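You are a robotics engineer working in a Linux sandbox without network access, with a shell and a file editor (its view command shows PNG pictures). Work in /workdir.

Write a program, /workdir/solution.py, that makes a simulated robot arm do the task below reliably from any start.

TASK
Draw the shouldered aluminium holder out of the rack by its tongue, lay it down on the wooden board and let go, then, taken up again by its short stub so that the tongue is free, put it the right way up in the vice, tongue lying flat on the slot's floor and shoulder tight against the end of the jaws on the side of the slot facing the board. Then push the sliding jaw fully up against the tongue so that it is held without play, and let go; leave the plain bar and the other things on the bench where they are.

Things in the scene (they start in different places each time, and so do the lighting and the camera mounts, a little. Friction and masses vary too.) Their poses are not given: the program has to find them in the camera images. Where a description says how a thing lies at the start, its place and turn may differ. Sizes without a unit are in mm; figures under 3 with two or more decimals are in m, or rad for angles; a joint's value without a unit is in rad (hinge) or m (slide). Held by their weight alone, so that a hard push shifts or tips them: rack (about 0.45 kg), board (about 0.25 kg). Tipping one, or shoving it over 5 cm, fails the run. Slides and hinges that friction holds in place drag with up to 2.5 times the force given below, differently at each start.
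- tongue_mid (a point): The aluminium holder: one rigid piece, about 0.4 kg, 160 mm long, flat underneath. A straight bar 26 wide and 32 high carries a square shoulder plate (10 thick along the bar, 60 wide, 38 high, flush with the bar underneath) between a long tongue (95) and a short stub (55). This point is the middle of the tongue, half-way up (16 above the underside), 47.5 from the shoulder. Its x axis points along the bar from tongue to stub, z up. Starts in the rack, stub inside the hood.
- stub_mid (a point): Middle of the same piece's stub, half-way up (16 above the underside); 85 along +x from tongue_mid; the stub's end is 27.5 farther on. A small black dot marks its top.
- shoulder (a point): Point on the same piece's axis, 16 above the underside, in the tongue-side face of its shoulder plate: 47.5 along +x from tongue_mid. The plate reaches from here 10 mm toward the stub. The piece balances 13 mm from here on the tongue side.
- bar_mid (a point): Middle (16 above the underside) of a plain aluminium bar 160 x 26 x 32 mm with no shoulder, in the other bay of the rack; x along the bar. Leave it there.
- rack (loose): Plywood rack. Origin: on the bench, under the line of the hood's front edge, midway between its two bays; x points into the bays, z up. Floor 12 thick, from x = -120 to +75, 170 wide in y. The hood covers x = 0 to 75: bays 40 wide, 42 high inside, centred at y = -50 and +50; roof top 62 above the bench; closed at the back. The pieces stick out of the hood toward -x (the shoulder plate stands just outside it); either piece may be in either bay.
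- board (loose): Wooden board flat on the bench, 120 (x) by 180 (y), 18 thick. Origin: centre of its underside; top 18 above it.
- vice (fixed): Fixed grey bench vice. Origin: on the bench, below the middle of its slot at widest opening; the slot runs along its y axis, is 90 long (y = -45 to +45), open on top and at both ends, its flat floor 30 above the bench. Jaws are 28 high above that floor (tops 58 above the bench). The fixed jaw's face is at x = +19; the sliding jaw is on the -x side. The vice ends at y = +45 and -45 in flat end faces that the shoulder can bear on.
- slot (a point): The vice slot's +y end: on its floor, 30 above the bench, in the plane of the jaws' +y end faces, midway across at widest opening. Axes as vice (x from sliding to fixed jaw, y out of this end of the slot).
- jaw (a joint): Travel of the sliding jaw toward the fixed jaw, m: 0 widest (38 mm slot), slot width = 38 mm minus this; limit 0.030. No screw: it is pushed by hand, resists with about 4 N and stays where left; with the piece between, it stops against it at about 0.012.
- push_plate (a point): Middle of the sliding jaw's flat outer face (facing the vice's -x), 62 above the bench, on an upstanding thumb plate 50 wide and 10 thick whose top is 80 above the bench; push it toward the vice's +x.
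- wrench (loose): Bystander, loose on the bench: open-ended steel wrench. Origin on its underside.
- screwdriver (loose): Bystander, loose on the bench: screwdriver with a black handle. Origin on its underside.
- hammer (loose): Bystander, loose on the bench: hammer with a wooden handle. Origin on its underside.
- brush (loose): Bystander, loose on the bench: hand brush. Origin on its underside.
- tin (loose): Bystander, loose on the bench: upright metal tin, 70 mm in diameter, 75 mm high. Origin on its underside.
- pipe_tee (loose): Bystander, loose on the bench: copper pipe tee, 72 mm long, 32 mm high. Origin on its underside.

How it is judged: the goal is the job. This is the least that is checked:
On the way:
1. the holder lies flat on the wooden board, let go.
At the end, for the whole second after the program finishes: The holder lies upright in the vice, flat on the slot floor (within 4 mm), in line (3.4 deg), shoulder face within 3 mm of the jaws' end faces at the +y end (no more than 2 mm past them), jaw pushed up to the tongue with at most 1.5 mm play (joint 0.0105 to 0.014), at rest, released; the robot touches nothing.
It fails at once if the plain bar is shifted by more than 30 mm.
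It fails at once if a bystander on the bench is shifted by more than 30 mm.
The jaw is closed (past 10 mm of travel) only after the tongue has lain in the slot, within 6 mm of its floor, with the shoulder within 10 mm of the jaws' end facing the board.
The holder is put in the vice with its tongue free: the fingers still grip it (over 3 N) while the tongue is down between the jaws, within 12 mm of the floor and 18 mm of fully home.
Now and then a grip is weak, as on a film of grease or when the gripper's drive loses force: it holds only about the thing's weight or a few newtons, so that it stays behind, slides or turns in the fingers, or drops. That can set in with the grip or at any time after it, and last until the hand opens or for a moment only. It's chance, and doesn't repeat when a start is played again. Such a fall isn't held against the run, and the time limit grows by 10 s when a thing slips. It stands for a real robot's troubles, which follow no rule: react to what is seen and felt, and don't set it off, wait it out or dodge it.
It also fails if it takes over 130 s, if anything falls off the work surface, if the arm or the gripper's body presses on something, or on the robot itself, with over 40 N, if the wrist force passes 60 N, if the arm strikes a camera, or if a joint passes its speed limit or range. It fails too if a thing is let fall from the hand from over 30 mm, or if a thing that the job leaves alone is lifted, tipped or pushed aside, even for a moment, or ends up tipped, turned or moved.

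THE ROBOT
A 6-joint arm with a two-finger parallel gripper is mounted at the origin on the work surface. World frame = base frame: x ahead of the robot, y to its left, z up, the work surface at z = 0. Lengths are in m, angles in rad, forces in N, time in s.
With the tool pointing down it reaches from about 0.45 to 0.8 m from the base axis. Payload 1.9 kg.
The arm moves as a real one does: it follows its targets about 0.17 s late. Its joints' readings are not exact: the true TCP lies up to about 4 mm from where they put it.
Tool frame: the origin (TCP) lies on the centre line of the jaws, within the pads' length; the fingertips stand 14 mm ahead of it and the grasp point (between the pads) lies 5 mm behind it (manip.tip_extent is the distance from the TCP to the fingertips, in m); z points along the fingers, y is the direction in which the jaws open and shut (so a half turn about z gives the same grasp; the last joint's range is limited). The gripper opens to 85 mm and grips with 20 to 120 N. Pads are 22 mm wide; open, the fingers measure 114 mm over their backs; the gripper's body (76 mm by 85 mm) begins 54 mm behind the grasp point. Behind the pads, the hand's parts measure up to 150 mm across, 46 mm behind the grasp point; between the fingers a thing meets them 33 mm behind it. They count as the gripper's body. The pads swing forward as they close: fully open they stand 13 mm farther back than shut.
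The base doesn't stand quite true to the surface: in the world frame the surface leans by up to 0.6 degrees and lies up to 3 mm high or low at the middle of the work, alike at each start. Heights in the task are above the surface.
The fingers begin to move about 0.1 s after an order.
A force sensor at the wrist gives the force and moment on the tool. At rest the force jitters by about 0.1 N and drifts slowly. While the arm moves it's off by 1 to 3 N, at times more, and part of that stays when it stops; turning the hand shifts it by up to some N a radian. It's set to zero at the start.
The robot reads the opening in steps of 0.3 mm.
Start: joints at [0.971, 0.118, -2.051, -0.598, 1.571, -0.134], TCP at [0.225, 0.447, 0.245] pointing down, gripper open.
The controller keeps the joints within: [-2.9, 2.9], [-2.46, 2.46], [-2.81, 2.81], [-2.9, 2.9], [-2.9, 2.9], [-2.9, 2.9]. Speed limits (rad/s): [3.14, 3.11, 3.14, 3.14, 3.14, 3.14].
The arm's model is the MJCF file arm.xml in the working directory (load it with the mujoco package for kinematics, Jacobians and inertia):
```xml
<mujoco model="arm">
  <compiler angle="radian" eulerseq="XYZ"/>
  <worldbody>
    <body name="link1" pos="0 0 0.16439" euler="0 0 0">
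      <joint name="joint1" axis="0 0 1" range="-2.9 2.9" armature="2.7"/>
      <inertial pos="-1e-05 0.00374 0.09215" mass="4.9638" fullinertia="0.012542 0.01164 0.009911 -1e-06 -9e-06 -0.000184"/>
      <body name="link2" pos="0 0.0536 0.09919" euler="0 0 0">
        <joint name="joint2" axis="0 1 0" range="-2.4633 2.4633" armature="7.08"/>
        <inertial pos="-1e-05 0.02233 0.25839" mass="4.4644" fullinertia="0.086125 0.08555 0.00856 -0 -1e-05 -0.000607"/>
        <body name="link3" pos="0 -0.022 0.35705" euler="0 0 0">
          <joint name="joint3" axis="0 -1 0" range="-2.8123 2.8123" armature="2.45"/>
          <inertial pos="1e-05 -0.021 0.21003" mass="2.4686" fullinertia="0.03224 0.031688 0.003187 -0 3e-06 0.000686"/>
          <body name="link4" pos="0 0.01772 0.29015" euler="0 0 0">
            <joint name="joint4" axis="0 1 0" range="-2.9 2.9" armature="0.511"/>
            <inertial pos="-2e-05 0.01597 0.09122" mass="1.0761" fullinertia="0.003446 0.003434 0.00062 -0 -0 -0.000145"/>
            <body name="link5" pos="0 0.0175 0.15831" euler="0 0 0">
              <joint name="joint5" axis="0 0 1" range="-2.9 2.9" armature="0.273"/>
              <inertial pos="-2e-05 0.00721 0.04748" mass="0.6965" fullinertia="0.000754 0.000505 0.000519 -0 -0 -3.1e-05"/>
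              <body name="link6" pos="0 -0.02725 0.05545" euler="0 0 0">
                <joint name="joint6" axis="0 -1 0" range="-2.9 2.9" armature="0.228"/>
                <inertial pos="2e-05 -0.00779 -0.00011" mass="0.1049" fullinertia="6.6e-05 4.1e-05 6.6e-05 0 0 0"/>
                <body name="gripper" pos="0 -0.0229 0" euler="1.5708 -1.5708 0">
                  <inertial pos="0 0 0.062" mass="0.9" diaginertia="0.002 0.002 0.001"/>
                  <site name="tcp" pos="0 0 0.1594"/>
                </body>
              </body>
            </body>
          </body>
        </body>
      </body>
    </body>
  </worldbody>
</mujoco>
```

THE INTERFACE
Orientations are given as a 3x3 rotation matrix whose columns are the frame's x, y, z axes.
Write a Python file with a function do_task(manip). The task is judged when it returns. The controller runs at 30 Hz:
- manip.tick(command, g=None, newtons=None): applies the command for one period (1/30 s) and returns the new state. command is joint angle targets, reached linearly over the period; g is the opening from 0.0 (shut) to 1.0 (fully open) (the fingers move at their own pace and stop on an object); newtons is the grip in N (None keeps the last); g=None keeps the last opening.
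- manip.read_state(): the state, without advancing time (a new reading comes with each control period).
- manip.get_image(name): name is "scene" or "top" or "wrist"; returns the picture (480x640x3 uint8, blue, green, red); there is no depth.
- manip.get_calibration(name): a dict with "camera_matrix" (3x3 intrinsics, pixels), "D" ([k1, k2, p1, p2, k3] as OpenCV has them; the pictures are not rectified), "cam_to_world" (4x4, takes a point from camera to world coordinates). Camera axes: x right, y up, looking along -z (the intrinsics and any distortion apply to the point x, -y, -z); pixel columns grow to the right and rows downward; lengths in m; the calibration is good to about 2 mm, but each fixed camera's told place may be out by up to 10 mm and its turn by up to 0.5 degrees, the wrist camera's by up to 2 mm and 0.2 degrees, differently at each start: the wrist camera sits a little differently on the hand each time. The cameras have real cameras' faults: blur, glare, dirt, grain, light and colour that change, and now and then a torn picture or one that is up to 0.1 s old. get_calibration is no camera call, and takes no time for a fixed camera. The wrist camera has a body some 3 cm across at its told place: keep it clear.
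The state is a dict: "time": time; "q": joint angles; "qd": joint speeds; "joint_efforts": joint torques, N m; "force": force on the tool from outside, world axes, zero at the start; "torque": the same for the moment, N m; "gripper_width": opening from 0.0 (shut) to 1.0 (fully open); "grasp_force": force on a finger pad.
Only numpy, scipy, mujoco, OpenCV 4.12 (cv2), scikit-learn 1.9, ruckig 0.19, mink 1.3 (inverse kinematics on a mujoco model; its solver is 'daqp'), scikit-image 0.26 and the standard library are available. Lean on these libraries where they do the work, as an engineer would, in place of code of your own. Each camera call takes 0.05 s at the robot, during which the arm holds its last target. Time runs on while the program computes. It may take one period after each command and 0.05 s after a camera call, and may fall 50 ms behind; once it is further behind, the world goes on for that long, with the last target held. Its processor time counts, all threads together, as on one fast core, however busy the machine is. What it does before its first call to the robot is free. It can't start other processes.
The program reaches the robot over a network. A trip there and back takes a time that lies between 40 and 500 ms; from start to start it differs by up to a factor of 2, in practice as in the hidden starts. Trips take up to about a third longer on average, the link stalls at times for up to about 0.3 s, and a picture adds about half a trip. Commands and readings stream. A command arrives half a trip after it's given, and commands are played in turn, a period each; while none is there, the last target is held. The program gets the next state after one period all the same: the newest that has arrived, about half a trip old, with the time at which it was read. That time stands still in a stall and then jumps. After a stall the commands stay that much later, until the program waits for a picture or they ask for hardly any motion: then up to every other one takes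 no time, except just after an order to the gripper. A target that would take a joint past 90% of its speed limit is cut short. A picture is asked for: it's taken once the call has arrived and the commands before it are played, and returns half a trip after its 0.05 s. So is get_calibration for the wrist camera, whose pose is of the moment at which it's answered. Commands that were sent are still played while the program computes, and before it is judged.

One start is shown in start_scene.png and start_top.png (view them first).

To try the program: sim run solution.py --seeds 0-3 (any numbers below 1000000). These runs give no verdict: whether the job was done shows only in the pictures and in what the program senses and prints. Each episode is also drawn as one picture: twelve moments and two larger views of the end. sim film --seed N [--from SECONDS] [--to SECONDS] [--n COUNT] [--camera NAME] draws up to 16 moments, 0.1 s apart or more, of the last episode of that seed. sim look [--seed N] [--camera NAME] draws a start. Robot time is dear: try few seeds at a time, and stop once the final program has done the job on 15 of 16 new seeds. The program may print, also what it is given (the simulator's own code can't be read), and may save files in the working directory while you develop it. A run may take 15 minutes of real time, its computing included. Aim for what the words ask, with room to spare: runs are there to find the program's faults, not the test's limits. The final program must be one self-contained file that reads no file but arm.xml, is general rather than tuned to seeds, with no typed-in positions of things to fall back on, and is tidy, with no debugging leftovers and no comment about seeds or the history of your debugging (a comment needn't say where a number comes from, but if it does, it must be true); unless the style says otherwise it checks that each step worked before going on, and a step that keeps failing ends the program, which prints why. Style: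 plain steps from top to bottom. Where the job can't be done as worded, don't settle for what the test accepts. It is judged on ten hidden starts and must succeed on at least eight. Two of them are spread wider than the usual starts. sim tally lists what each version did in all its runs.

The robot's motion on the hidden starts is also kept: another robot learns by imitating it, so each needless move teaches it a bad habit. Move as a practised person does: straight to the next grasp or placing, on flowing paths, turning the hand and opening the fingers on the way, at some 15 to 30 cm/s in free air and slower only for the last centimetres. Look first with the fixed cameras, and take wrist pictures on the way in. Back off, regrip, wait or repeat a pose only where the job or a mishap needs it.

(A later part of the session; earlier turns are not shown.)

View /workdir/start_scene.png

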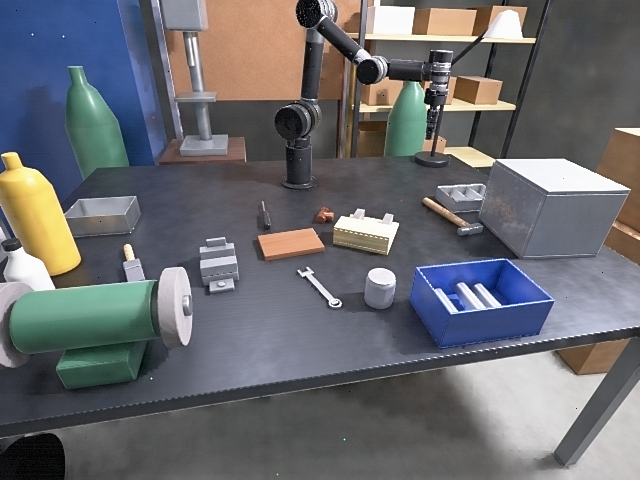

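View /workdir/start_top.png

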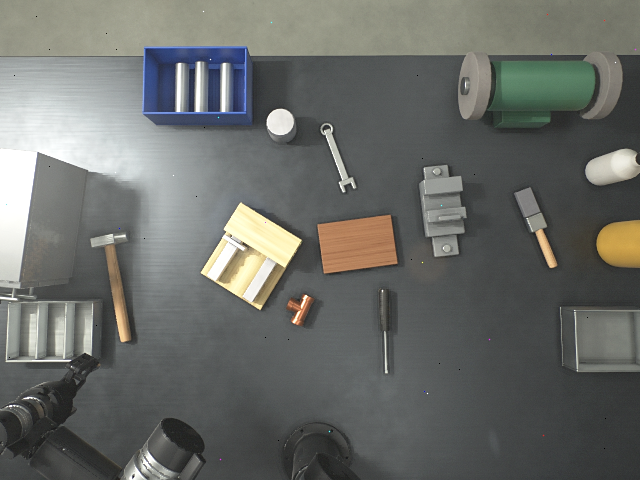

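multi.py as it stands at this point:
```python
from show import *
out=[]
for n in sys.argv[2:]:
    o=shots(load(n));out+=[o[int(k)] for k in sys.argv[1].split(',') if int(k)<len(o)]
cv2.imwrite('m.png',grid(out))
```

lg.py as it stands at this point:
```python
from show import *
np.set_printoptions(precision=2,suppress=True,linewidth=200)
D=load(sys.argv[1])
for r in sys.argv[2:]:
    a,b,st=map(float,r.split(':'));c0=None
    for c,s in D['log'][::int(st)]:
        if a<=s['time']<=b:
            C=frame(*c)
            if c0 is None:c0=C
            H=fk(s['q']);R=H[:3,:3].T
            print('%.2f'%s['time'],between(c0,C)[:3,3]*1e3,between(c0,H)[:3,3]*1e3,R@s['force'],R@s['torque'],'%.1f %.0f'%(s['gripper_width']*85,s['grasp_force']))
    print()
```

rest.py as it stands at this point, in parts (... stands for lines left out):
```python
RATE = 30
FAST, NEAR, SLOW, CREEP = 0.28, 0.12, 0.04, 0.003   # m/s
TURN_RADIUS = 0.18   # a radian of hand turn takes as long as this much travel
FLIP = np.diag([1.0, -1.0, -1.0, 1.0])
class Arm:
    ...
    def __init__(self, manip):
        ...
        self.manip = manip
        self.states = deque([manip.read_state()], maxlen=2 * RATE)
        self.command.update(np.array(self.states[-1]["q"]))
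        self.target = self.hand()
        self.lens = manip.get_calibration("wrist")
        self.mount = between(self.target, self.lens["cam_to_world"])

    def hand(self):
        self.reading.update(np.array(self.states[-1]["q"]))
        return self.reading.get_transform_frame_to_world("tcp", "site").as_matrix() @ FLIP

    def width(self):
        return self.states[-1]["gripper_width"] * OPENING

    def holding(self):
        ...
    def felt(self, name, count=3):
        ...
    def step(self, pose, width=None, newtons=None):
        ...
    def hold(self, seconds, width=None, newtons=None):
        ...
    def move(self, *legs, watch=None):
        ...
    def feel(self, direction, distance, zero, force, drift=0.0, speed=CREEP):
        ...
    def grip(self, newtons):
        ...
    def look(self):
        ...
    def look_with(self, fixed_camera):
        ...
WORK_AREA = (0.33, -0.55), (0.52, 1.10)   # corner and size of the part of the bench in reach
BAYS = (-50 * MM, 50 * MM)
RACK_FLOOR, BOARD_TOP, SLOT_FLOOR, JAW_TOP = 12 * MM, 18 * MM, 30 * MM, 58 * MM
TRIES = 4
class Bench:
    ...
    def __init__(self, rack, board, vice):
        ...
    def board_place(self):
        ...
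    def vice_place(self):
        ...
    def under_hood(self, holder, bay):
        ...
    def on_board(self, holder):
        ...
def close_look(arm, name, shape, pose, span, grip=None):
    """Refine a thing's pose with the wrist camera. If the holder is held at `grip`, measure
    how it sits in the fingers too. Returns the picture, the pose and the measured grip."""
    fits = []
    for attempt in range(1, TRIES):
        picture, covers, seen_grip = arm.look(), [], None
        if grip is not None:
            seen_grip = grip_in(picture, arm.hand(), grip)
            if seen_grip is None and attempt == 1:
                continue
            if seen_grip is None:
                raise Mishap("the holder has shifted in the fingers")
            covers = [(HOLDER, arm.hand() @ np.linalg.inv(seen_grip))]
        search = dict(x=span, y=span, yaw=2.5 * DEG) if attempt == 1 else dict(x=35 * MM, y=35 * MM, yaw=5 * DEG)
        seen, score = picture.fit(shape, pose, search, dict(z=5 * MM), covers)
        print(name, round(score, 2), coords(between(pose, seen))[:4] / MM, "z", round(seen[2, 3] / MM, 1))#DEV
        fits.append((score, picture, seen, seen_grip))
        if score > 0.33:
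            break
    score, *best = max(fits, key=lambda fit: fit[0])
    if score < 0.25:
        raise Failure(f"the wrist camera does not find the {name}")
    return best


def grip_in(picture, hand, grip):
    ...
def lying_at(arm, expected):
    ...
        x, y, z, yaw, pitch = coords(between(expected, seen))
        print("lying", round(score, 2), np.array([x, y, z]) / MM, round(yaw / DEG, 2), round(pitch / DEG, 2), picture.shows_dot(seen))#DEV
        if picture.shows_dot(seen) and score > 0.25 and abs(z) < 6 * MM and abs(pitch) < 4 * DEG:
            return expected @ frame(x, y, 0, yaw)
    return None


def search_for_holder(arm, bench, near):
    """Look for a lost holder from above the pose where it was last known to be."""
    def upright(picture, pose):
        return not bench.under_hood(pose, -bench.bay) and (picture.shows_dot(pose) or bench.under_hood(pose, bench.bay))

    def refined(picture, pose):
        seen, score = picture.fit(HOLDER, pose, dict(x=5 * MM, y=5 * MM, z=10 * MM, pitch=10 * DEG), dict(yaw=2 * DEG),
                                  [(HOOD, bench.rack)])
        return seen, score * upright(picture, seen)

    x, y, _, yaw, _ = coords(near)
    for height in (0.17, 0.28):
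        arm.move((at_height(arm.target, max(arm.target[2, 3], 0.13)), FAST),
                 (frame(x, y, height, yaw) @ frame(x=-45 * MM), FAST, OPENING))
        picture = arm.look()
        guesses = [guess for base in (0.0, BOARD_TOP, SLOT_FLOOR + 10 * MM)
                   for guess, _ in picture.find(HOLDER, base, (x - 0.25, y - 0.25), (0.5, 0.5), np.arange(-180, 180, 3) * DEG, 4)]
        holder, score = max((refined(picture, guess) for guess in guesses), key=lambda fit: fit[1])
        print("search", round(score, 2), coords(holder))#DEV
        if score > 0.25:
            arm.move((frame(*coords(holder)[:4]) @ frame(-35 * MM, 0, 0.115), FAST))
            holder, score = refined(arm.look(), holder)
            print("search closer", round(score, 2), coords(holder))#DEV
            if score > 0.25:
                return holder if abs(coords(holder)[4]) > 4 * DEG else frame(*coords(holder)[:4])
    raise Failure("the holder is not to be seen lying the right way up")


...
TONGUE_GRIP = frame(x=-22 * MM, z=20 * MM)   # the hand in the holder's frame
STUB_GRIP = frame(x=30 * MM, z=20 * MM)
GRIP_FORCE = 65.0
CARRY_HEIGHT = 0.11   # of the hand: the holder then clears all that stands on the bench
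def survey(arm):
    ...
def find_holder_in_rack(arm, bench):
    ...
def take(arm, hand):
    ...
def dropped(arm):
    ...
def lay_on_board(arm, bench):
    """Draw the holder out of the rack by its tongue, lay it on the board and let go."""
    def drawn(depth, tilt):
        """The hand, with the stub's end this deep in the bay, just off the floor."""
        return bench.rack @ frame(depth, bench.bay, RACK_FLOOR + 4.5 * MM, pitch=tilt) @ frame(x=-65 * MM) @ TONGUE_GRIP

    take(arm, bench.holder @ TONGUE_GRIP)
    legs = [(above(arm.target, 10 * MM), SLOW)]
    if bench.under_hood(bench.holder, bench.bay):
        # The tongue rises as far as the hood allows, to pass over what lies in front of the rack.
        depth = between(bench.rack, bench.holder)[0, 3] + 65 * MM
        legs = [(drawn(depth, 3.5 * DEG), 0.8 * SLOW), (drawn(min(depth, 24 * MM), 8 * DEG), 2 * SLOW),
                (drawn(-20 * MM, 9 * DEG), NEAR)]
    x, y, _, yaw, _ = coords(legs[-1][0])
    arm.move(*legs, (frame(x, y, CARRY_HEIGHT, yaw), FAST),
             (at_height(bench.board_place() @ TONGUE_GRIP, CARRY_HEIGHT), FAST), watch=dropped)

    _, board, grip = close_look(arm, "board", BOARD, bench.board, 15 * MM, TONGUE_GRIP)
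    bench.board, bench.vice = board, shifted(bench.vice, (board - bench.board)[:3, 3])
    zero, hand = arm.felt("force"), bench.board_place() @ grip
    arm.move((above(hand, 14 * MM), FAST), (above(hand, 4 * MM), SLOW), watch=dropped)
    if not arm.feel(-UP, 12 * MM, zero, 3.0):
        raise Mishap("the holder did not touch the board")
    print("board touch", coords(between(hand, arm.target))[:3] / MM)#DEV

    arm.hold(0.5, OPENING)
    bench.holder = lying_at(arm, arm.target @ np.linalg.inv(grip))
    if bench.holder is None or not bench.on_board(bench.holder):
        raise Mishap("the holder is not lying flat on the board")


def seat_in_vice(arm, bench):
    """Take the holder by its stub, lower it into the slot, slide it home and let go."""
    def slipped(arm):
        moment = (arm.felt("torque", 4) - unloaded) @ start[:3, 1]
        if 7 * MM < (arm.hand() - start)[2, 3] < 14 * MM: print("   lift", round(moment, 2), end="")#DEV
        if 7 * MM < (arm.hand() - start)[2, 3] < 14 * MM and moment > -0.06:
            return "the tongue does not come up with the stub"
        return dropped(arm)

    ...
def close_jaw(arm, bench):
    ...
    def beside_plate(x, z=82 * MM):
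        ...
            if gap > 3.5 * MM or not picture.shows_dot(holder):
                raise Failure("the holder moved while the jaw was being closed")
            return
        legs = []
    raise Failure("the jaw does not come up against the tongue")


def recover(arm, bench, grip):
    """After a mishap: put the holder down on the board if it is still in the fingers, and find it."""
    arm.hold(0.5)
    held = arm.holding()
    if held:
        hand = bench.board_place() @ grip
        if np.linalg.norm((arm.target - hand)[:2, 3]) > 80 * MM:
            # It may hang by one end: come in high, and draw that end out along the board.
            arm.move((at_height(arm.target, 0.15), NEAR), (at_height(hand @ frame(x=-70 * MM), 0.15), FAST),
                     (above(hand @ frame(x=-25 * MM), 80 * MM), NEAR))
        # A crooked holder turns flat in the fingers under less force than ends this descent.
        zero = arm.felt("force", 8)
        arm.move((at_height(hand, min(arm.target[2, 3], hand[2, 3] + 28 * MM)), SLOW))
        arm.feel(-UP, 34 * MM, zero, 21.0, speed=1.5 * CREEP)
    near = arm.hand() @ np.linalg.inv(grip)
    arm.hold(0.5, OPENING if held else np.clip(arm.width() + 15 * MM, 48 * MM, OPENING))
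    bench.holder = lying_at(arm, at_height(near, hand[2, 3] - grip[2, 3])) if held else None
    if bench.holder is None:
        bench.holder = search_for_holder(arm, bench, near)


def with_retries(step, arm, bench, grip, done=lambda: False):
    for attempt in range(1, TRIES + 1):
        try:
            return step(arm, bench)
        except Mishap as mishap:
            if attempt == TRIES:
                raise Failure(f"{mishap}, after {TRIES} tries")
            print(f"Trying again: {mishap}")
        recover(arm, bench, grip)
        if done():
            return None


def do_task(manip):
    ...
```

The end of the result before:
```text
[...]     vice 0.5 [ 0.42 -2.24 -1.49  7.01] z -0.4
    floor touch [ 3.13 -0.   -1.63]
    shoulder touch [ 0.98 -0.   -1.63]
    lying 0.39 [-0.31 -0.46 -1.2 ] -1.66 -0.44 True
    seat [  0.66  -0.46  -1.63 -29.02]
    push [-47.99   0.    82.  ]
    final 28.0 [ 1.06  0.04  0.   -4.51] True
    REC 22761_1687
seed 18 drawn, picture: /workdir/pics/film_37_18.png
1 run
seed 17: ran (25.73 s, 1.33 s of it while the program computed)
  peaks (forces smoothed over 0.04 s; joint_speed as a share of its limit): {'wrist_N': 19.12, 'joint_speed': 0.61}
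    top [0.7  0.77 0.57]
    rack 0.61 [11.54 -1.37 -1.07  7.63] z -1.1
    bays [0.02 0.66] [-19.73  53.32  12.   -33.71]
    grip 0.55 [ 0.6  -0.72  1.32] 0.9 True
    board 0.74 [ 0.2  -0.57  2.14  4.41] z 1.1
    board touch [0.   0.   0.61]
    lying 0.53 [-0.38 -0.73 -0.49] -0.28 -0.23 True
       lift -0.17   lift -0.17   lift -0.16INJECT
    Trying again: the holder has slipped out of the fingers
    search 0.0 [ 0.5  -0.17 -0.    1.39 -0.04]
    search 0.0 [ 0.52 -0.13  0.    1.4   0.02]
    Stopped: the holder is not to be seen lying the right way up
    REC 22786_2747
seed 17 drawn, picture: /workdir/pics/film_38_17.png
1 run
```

```bash
cd /workdir; python multi.py 2,3,4,5,6 22723 22786; cp m.png m3.png; python show.py 22707; python lg.py 22786 4.8:7.2:2
```

View /workdir/m3.png

View /workdir/m.png

```text
4.83 [-0.  0.  0.] [-17.14 -51.04  74.43] [ 2.96 -1.15  0.32] [-0.    0.13  0.12] 84.9 0
4.88 [ 0.39  1.15 -8.6 ] [-16.45 -50.26  73.54] [ 3.39 -0.09  0.22] [0.01 0.13 0.12] 84.9 0
4.92 [  0.45   1.31 -16.45] [-15.31 -49.02  71.83] [3.18 0.14 0.38] [0.   0.15 0.11] 84.4 0
4.97 [  0.45   1.31 -23.34] [-13.5  -46.85  68.94] [ 3.04 -0.26  0.81] [-0.04  0.13  0.11] 78.3 0
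5.08 [  0.45   1.31 -28.73] [ -8.86 -36.96  56.89] [ 5.02 -1.03  1.13] [-0.01  0.12  0.12] 63.6 0
5.15 [  0.45   1.31 -32.04] [ -5.72 -28.46  45.9 ] [ 2.56 -1.47  1.09] [0.02 0.12 0.11] 54.0 0
5.21 [  0.45   1.31 -33.61] [ -3.09 -20.83  35.09] [ 3.32 -0.9   1.  ] [0.04 0.12 0.1 ] 48.1 0
5.22 [  0.45   1.31 -34.08] [ -2.74 -19.76  33.55] [ 3.37 -0.86  1.52] [0.02 0.11 0.11] 48.1 0
5.28 [  0.45   1.31 -34.11] [ -0.3  -12.38  21.18] [2.74 0.09 0.83] [0.05 0.11 0.11] 47.9 0
5.39 [  0.45   1.31 -34.11] [ 2.05 -4.79  3.43] [1.7  0.95 0.82] [0.05 0.12 0.11] 47.9 0
5.48 [  0.45   1.31 -34.11] [ 2.85 -2.14 -8.99] [3.33 0.61 0.61] [0.03 0.12 0.13] 47.9 0
5.49 [  0.45   1.31 -34.11] [ 2.92 -1.97 -9.97] [ 3.72  0.95 -0.01] [0.03 0.11 0.12] 47.9 0
5.55 [  0.45   1.31 -34.11] [  3.03  -1.38 -16.76] [ 3.46 -0.51  0.25] [0.02 0.12 0.1 ] 47.9 0
5.67 [  0.45   1.31 -34.11] [  2.2   -0.55 -27.73] [ 2.5  -0.84 -0.77] [0.01 0.12 0.12] 47.9 0
5.74 [  0.45   1.31 -34.11] [  1.69  -0.07 -31.01] [ 2.84 -0.37 -0.25] [0.   0.12 0.11] 47.9 0
5.82 [  0.45   1.31 -34.11] [  1.25   0.49 -32.78] [ 2.7  -0.35 -0.3 ] [0.01 0.12 0.11] 47.9 0
5.88 [  0.45   1.31 -34.11] [  1.03   0.86 -33.23] [ 3.   -0.39 -0.04] [0.02 0.12 0.12] 41.0 0
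5.92 [  0.45   1.31 -34.11] [  0.95   1.11 -33.29] [ 3.17 -0.58  0.01] [0.01 0.12 0.11] 33.5 0
5.92 [  0.45   1.31 -34.11] [  0.95   1.11 -33.29] [ 3.17 -0.58  0.01] [0.01 0.12 0.11] 33.5 0
6.07 [  0.45   1.31 -34.11] [  0.98   1.71 -33.  ] [ 3.47 -1.14  4.09] [-0.29  0.08  0.12] 24.6 68
6.12 [  0.46   1.28 -34.04] [  0.99   1.72 -32.97] [ 3.35 -1.21  3.85] [-0.27  0.13  0.12] 24.6 68
6.21 [  0.51   1.15 -33.73] [  0.97   1.7  -32.99] [ 3.52 -1.3   3.89] [-0.28  0.12  0.11] 24.6 68
6.27 [  0.62   0.87 -33.03] [  0.97   1.74 -32.98] [ 2.49 -2.17  8.16] [-0.53  0.29  0.1 ] 24.6 69
6.33 [  0.8    0.37 -31.83] [  1.     1.72 -32.98] [ 2.54 -2.11  8.24] [-0.53  0.29  0.11] 24.6 69
6.42 [  1.04  -0.28 -30.24] [  1.     1.72 -32.98] [ 2.46 -2.12  8.24] [-0.52  0.29  0.11] 24.6 69
6.46 [  1.16  -1.01 -28.43] [  1.01   1.72 -32.98] [ 2.5  -2.02  8.07] [-0.52  0.29  0.11] 24.6 69
6.53 [  0.7   -1.7  -26.55] [  1.03   1.71 -32.98] [ 2.43 -2.27  8.14] [-0.52  0.29  0.11] 24.6 69
6.59 [ -0.78  -2.27 -24.7 ] [  0.96   1.7  -33.03] [ 2.51 -2.18  8.21] [-0.54  0.29  0.11] 24.6 69
6.63 [ -3.65  -2.69 -22.89] [  1.01   1.71 -32.99] [ 2.47 -2.14  8.26] [-0.52  0.29  0.11] 24.6 69
6.70 [ -7.8   -2.98 -21.18] [  1.01   1.74 -33.03] [ 1.99 -2.5   5.53] [-0.53  0.38  0.1 ] 24.6 69
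6.83 [-13.05  -3.19 -19.67] [  0.78   2.02 -33.01] [ 5.   -1.83  7.78] [-0.38 -0.41  0.08] 24.6 69
6.87 [-19.21  -3.4  -18.49] [  0.13   2.14 -33.  ] [ 4.76 -0.81  4.33] [-0.12 -0.67  0.11] 24.6 68
6.92 [-26.16  -3.63 -17.7 ] [ -0.8    2.01 -32.65] [ 5.42 -0.59  4.05] [ 0.03 -0.91  0.11] 24.6 68
6.99 [-33.7   -3.88 -17.2 ] [ -1.31   1.36 -31.39] [4.79 0.5  2.12] [ 0.12 -0.67  0.15] 24.6 68
7.09 [-41.43  -4.14 -16.54] [ -2.37  -0.39 -29.07] [ 2.51 -0.33 -1.66] [ 0.07 -0.19  0.14] 24.6 68
7.15 [-48.53  -4.37 -14.22] [ -3.42  -1.58 -27.63] [ 2.64 -0.18 -3.07] [ 0.01 -0.03  0.1 ] 24.6 68
```

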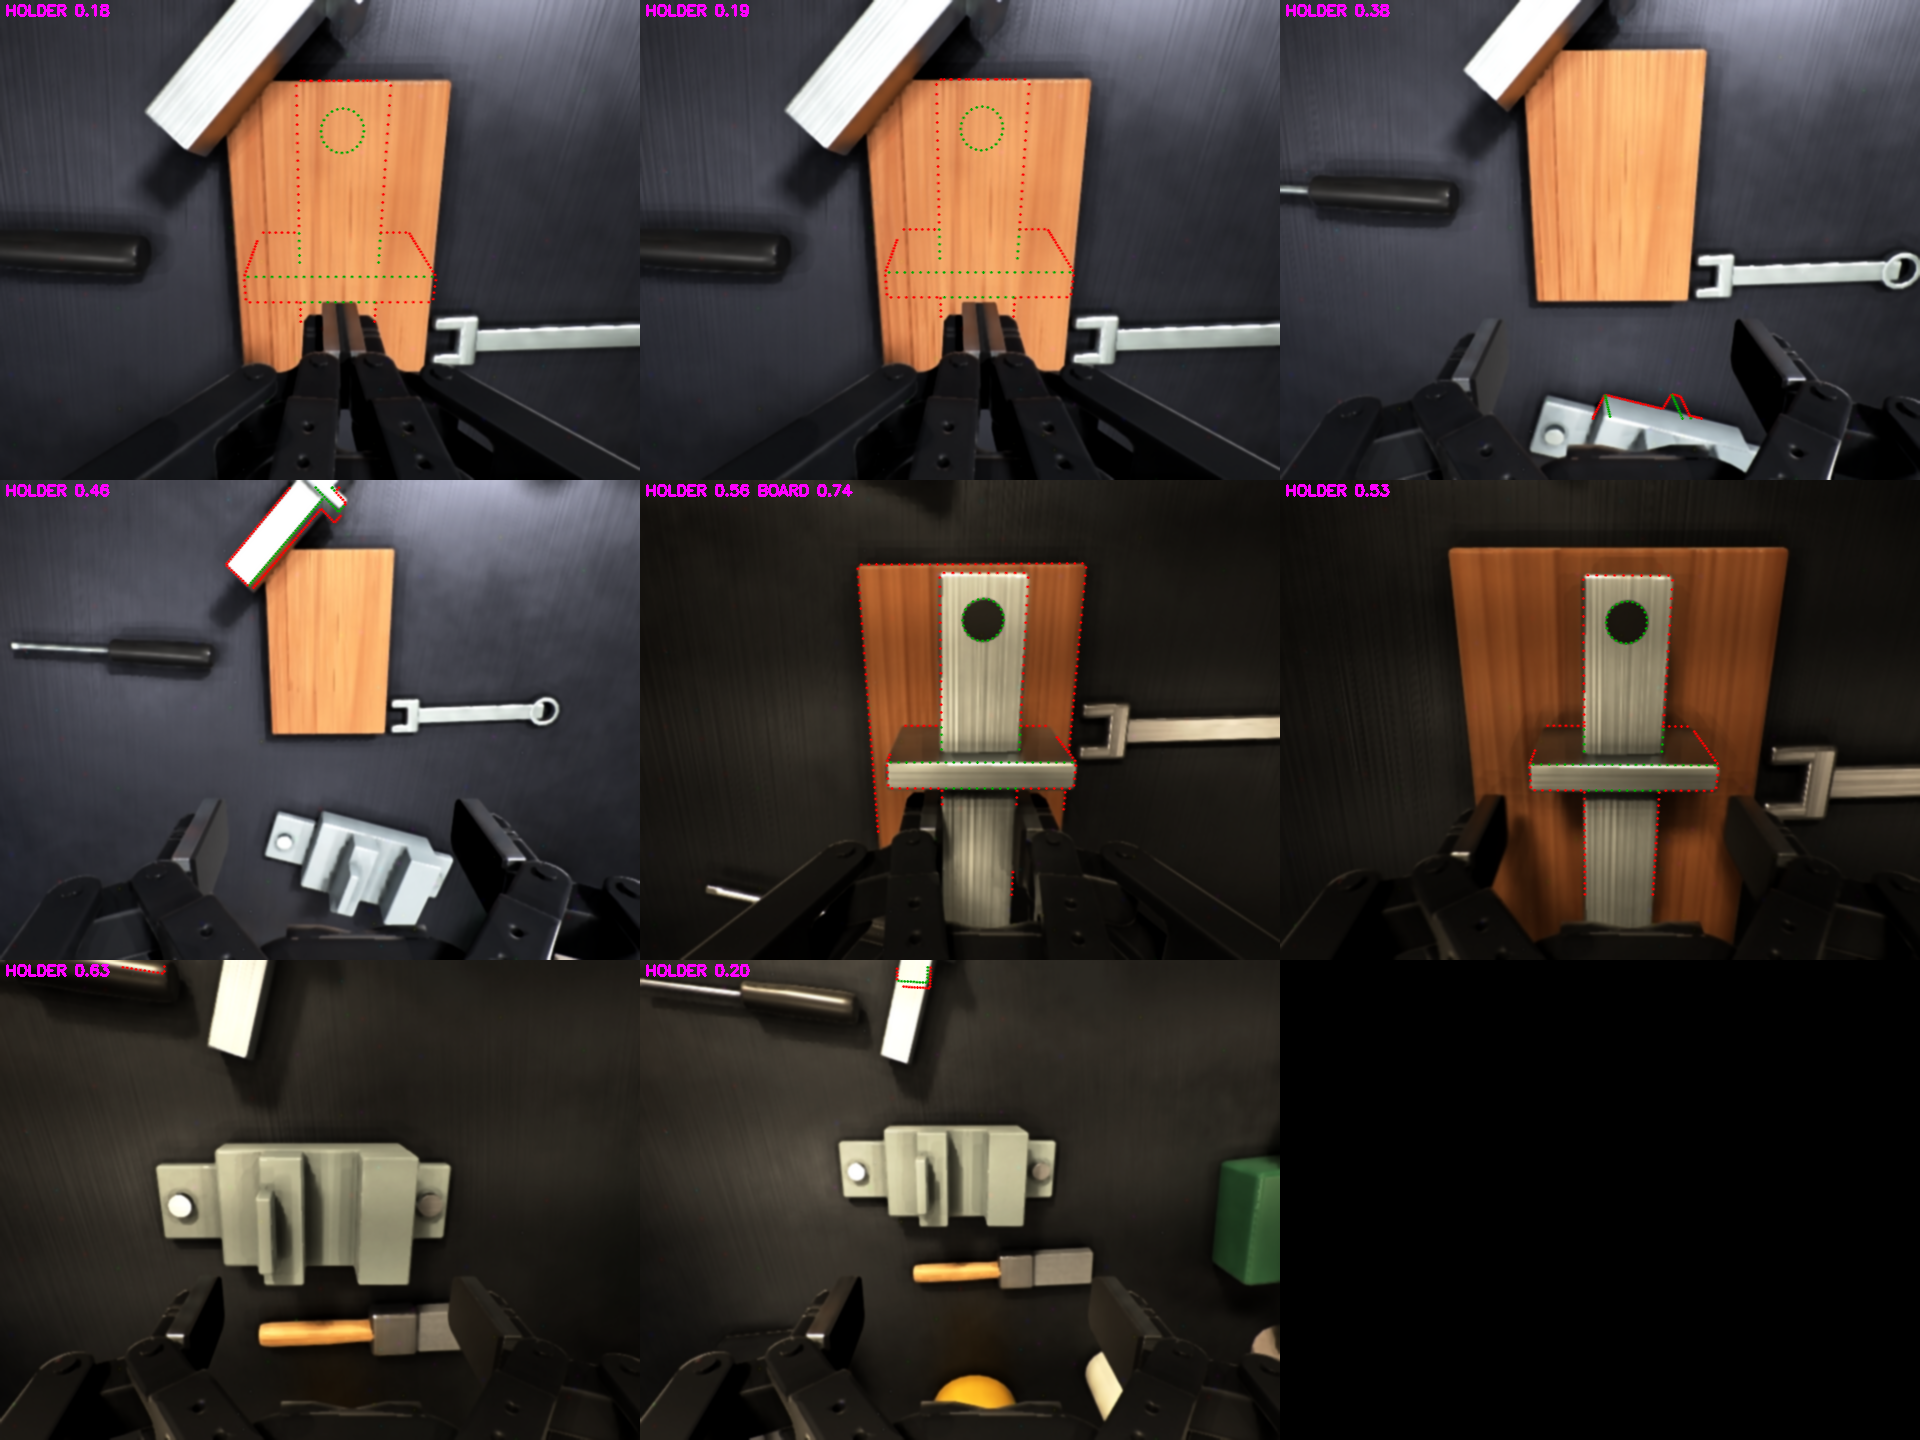

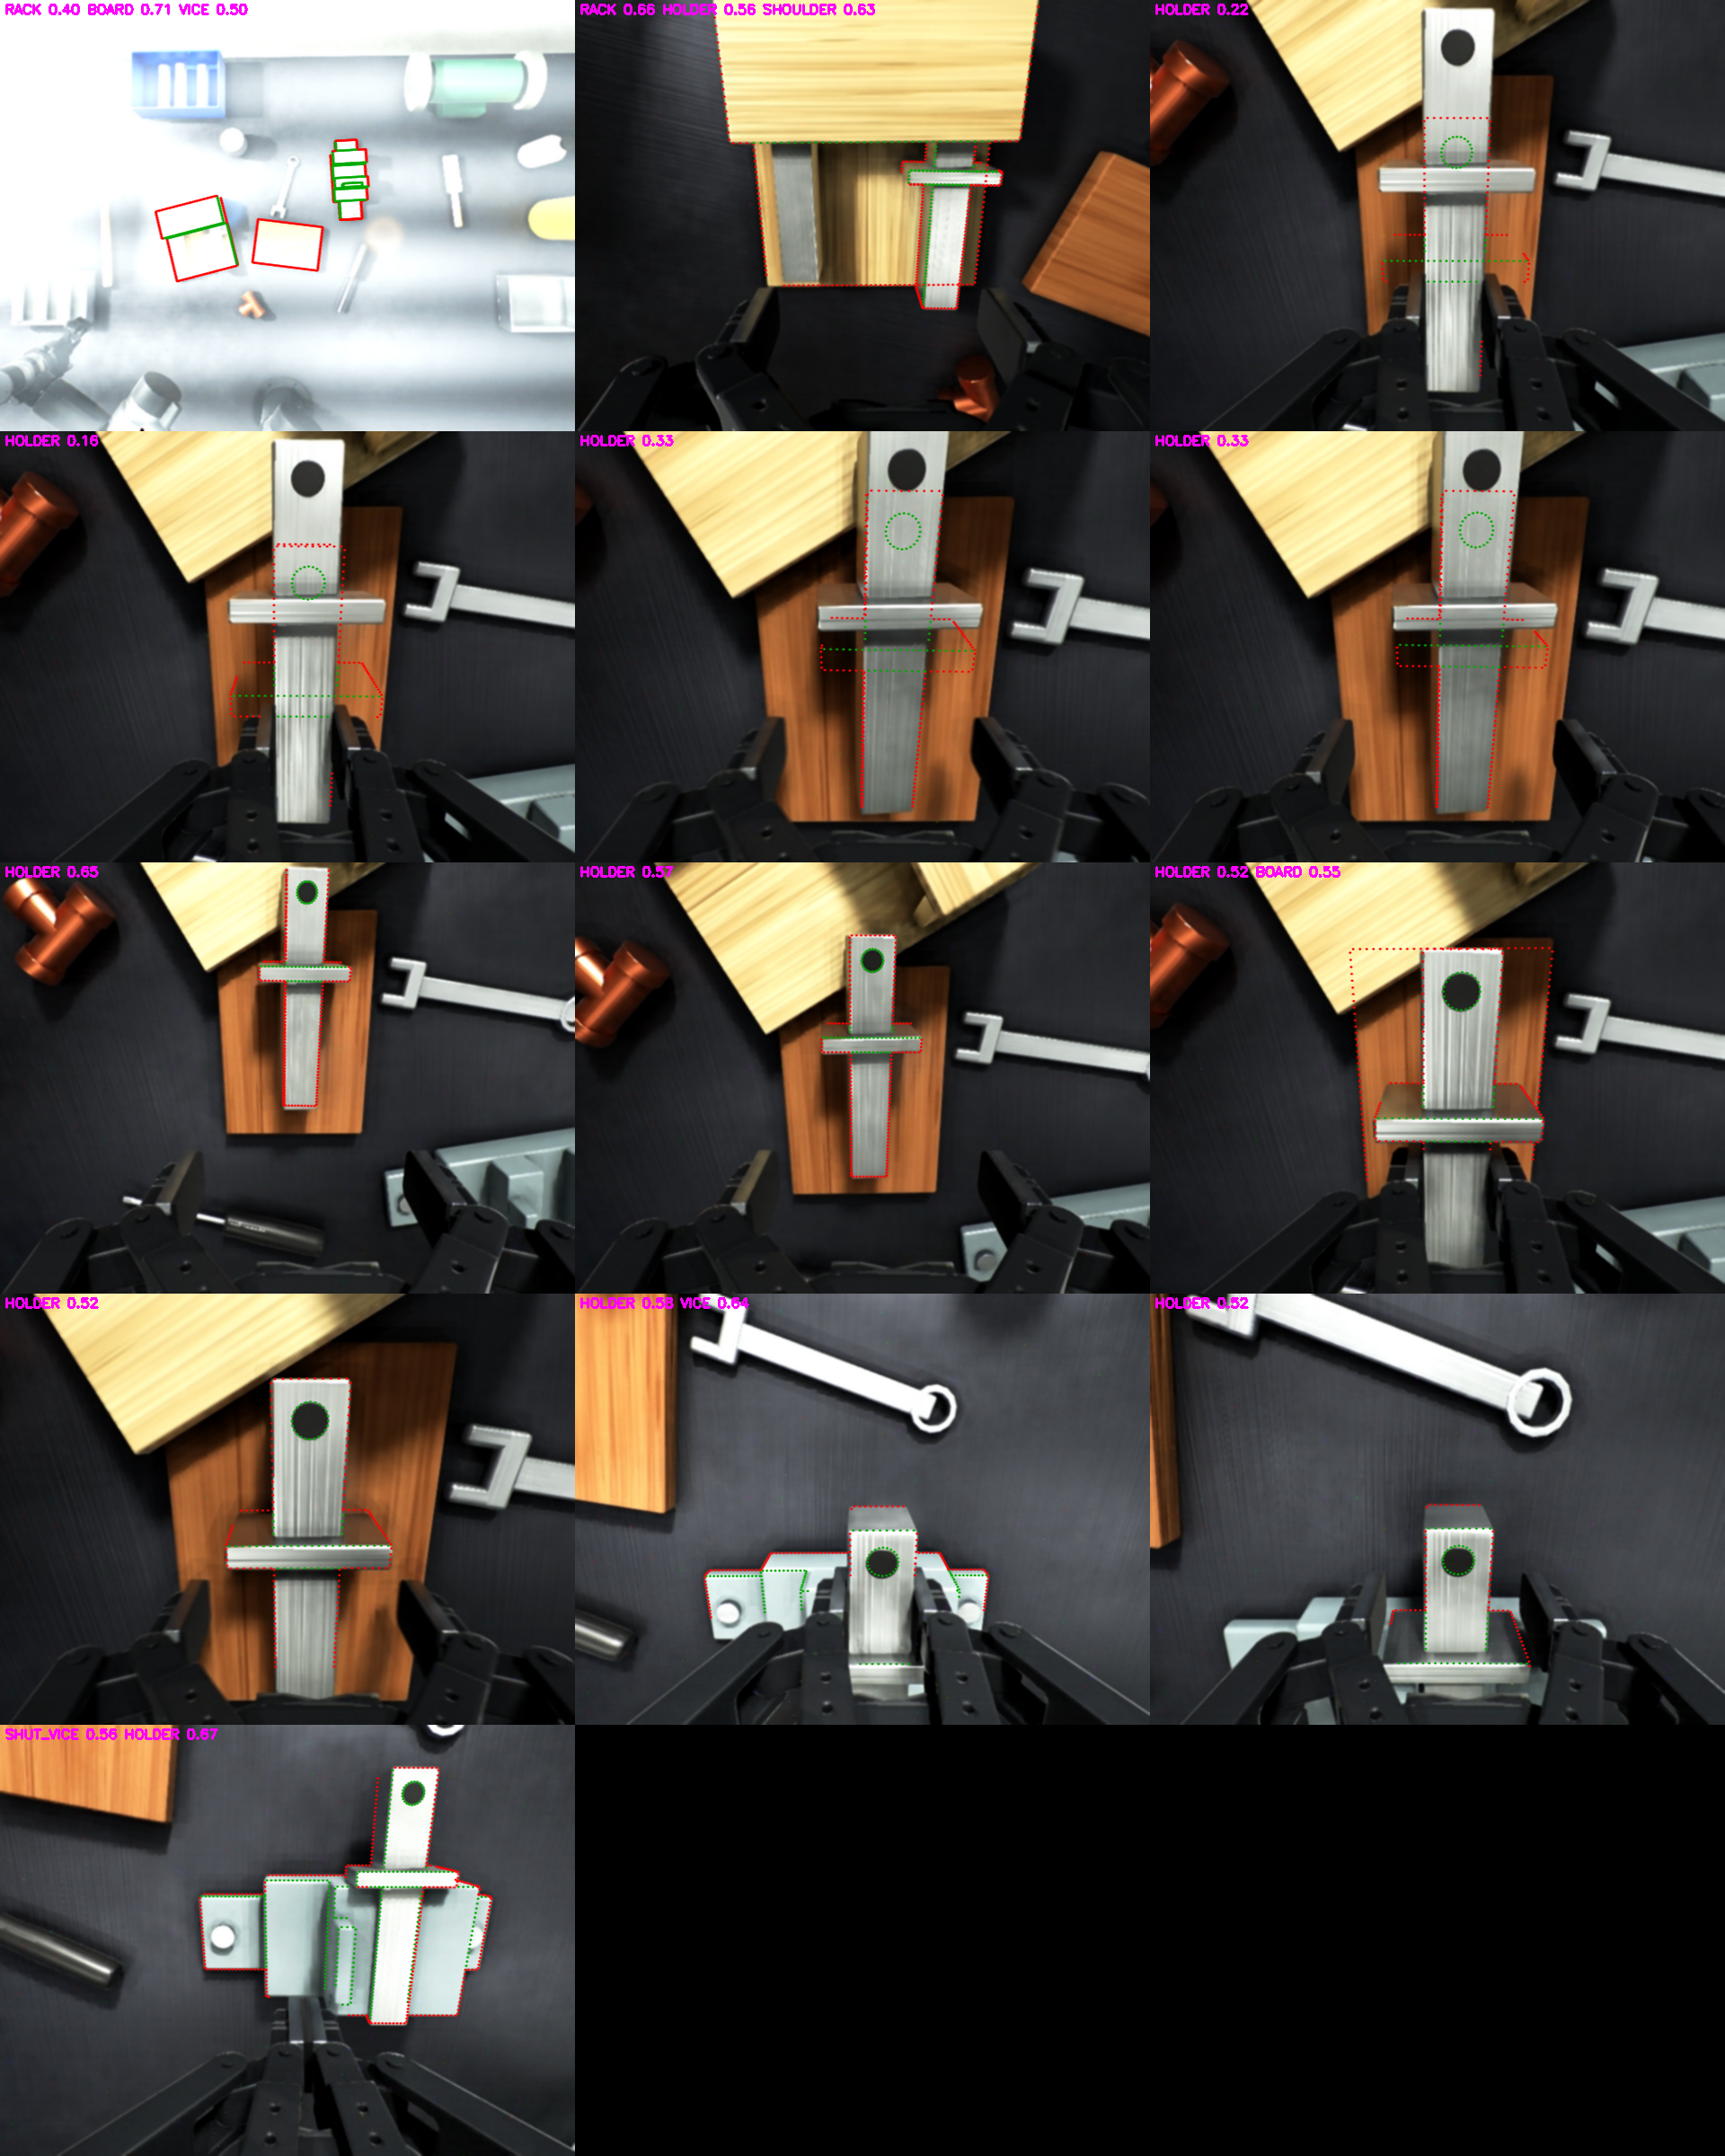

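```bash
cd /workdir; python lg.py 22707 5.8:8.2:2 | cut -c1-130; python - <<'E'
s=open('rest.py').read()
def rep(a,b,new):
    global s
    i=s.index(a);j=s.index(b,i);s=s[:i]+new+s[j:]
s=s.replace('''    def hand(self):
        self.reading.update(np.array(self.states[-1]["q"]))''','''    def hand(self, state=None):
        self.reading.update(np.array((state or self.states[-1])["q"]))''')
s=s.replace("def search_for_holder(arm, bench, near):\n    \"\"\"Look for a lost holder from above the pose where it was last known to be.\"\"\"","def search_for_holder(arm, bench, lost_at, taken_at):\n    \"\"\"Look for a lost holder from above: where it was last felt, then back along its way.\"\"\"")
s=s.replace('''    x, y, _, yaw, _ = coords(near)
    for height in (0.17, 0.28):
''','''    for share, height in ((0.0, 0.19), (0.5, 0.30), (1.0, 0.22)):
        x, y, _, yaw, _ = coords(lost_at) + share * (coords(taken_at) - coords(lost_at)) * [1, 1, 0, 0, 0]
''')
s=s.replace("if seen_grip is None and attempt == 1:","if seen_grip is None and attempt == 1 and arm.holding():")
rep("def recover","    held = arm.holding()",'''def recover(arm, bench, grip):
    """After a mishap: put the holder down on the board if it is still in the fingers, and find it."""
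    gripped = [state for state in arm.states if state["grasp_force"] > 10]
    lost_at, taken_at = arm.hand(gripped[-1] if gripped else None) @ np.linalg.inv(grip), bench.taken_at
    arm.hold(0.5)
''')
rep("    near = arm.hand() @","def with_retries",'''        arm.hold(0.5, OPENING)
        lost_at = taken_at = bench.board_place()
        bench.holder = lying_at(arm, lost_at)
    else:
        arm.hold(0.3, np.clip(arm.width() + 15 * MM, 48 * MM, OPENING))
    if not held or bench.holder is None:
        bench.holder = search_for_holder(arm, bench, lost_at, taken_at)


''')
s=s.replace("def recover(arm, bench, grip):","def recover(arm, bench, grip, taken_at):").replace("lost_at, taken_at = arm.hand(gripped[-1] if gripped else None) @ np.linalg.inv(grip), bench.taken_at","lost_at = arm.hand(gripped[-1] if gripped else None) @ np.linalg.inv(grip)")
s=s.replace("        try:\n            return step(arm, bench)","        taken_at = bench.holder\n        try:\n            return step(arm, bench)").replace("recover(arm, bench, grip)\n","recover(arm, bench, grip, taken_at)\n")
open('rest.py','w').write(s)
E
```

```text
5.85 [-0.  0.  0.] [ 1.15 -1.4  -6.36] [-3.62  1.83  6.91] [0.15 0.51 0.03] 24.9 66
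5.92 [-1.16  0.21  2.03] [ 1.14 -1.41 -6.37] [-3.57  1.62  6.88] [0.15 0.52 0.02] 24.9 66
5.99 [-3.58  0.33  4.03] [ 1.14 -1.42 -6.39] [-3.57  1.71  6.82] [0.15 0.51 0.  ] 24.9 66
6.05 [-7.44  0.37  5.78] [ 1.08 -1.42 -6.43] [ 3.34  2.16 11.19] [ 0.21 -0.74 -0.07] 24.9 67
6.10 [-12.77   0.36   7.05] [ 0.86 -1.43 -6.43] [ 2.73  1.32 11.13] [ 0.07 -0.9  -0.04] 24.9 67
6.18 [-19.39   0.32   7.71] [ 0.12 -1.44 -6.34] [0.95 0.92 5.  ] [-0.07 -1.25 -0.02] 24.9 66
6.24 [-26.81   0.28   7.9 ] [-0.12 -1.45 -5.56] [ 1.22 -0.01  4.19] [-0.19 -1.12 -0.05] 24.9 66
6.32 [-34.51   0.24   8.33] [-0.46 -1.42 -4.22] [0.62 0.53 1.78] [-0.11 -0.86 -0.02] 24.9 66
6.38 [-41.59   0.21  10.62] [-1.13 -1.41 -2.84] [0.1  0.79 0.28] [-0.05 -0.7   0.  ] 24.9 66
6.45 [-47.37   0.18  16.39] [-2.36 -1.35 -1.26] [-0.11  1.04 -0.7 ] [-0.02 -0.58  0.01] 24.9 66
6.52 [-51.34   0.01  26.79] [-4.66 -1.33  0.34] [-0.58  1.39 -0.61] [-0.   -0.07  0.01] 26.6 0
6.59 [-53.67  -1.42  39.95] [-8.17 -1.3   2.53] [-0.06  2.12  0.36] [-0.   -0.09  0.02] 26.6 0
6.65 [-54.87  -5.49  52.84] [-11.27  -1.25   4.47] [-0.12  1.63 -0.04] [-0.01 -0.09  0.02] 26.6 0
6.72 [-55.44 -13.54  62.38] [-14.96  -1.2    6.86] [ 1.32  1.48 -0.25] [-0.   -0.13  0.01] 26.6 0
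6.77 [-55.77 -25.72  67.39] [-19.75  -1.29   7.58] [0.22 1.97 0.48] [-0.   -0.13  0.02] 26.6 0
6.85 [-55.97 -40.71  69.27] [-30.14  -1.26   7.9 ] [-0.11  1.83  0.23] [-0.   -0.12  0.02] 26.6 0
6.92 [-56.09 -57.15  69.52] [-38.72  -1.15   8.86] [ 1.19 -0.29 -2.97] [-0.02 -0.13  0.03] 24.1 66
6.97 [-56.19 -73.82  69.52] [-44.23  -1.06  11.43] [ 1.61  0.02 -4.92] [ 0.01 -0.01  0.01] 24.1 66
7.04 [-56.3  -90.49  69.51] [-50.17  -1.01  19.54] [ 2.14  1.11 -9.76] [-0.06  0.18 -0.01] 24.1 66
7.12 [ -56.41 -107.17   69.51] [-55.07  -1.38  32.25] [-1.29  3.87 -7.77] [0.11 0.43 0.06] 24.1 66
7.18 [ -56.52 -123.84   69.5 ] [-56.6   -3.93  42.42] [-2.02  4.96 -8.46] [0.27 0.75 0.15] 24.1 66
7.24 [ -56.62 -140.51   69.5 ] [-57.45  -9.27  51.31] [ 2.18  4.64 -8.46] [ 0.34  0.31 -0.01] 24.1 66
7.30 [ -56.73 -156.5    69.49] [-57.91 -17.49  57.91] [-2.38  2.22 -7.1 ] [0.25 1.02 0.03] 24.1 65
7.36 [ -56.82 -170.47   69.49] [-58.15 -28.14  62.03] [  1.6    4.04 -11.32] [ 0.12  0.37 -0.12] 24.1 65
7.45 [ -56.88 -181.03   69.48] [-58.5  -48.16  64.74] [-0.63  3.69 -7.95] [0.24 0.65 0.08] 24.1 65
7.52 [ -56.92 -187.18   69.48] [-58.61 -64.    65.37] [ -0.96   4.66 -10.04] [0.13 0.63 0.02] 24.1 65
7.58 [ -56.94 -189.92   69.48] [-58.98 -80.23  65.47] [  0.5    2.67 -10.9 ] [-0.09  0.68 -0.07] 24.1 65
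7.65 [ -56.95 -190.61   69.48] [-59.93 -96.42  65.47] [ 2.04  2.05 -9.02] [0.12 0.54 0.04] 24.1 65
7.67 [ -56.95 -190.61   69.48] [ -60.11 -100.49   65.58] [ 1.53  2.26 -9.49] [ 0.04  0.75 -0.03] 24.1 65
7.79 [ -56.95 -190.61   69.48] [ -59.33 -131.48   67.82] [ 0.59 -1.62 -4.42] [-0.05  0.47 -0.03] 24.1 65
7.83 [ -56.95 -190.61   69.48] [ -58.99 -141.6    68.33] [-0.18 -0.9  -5.51] [-0.07  0.68 -0.03] 24.1 65
7.92 [ -56.95 -190.61   69.48] [ -58.61 -159.81   68.87] [-1.9   0.64 -7.58] [-0.07  0.46 -0.01] 24.1 65
7.97 [ -56.95 -190.61   69.48] [ -58.53 -170.16   69.05] [ 0.65 -0.09 -2.91] [-0.05  0.36 -0.  ] 24.1 65
8.04 [ -56.95 -190.61   69.48] [ -58.68 -178.69   69.05] [-1.82 -0.72 -5.2 ] [-0.03  0.22 -0.  ] 24.1 65
8.09 [ -56.95 -190.61   69.48] [ -58.83 -182.92   69.01] [-0.77  0.16 -3.79] [-0.03  0.23  0.01] 24.1 65
8.14 [ -56.95 -190.61   69.48] [ -58.89 -185.56   69.01] [-0.14 -1.58 -4.85] [-0.01  0.22 -0.  ] 24.1 65
```

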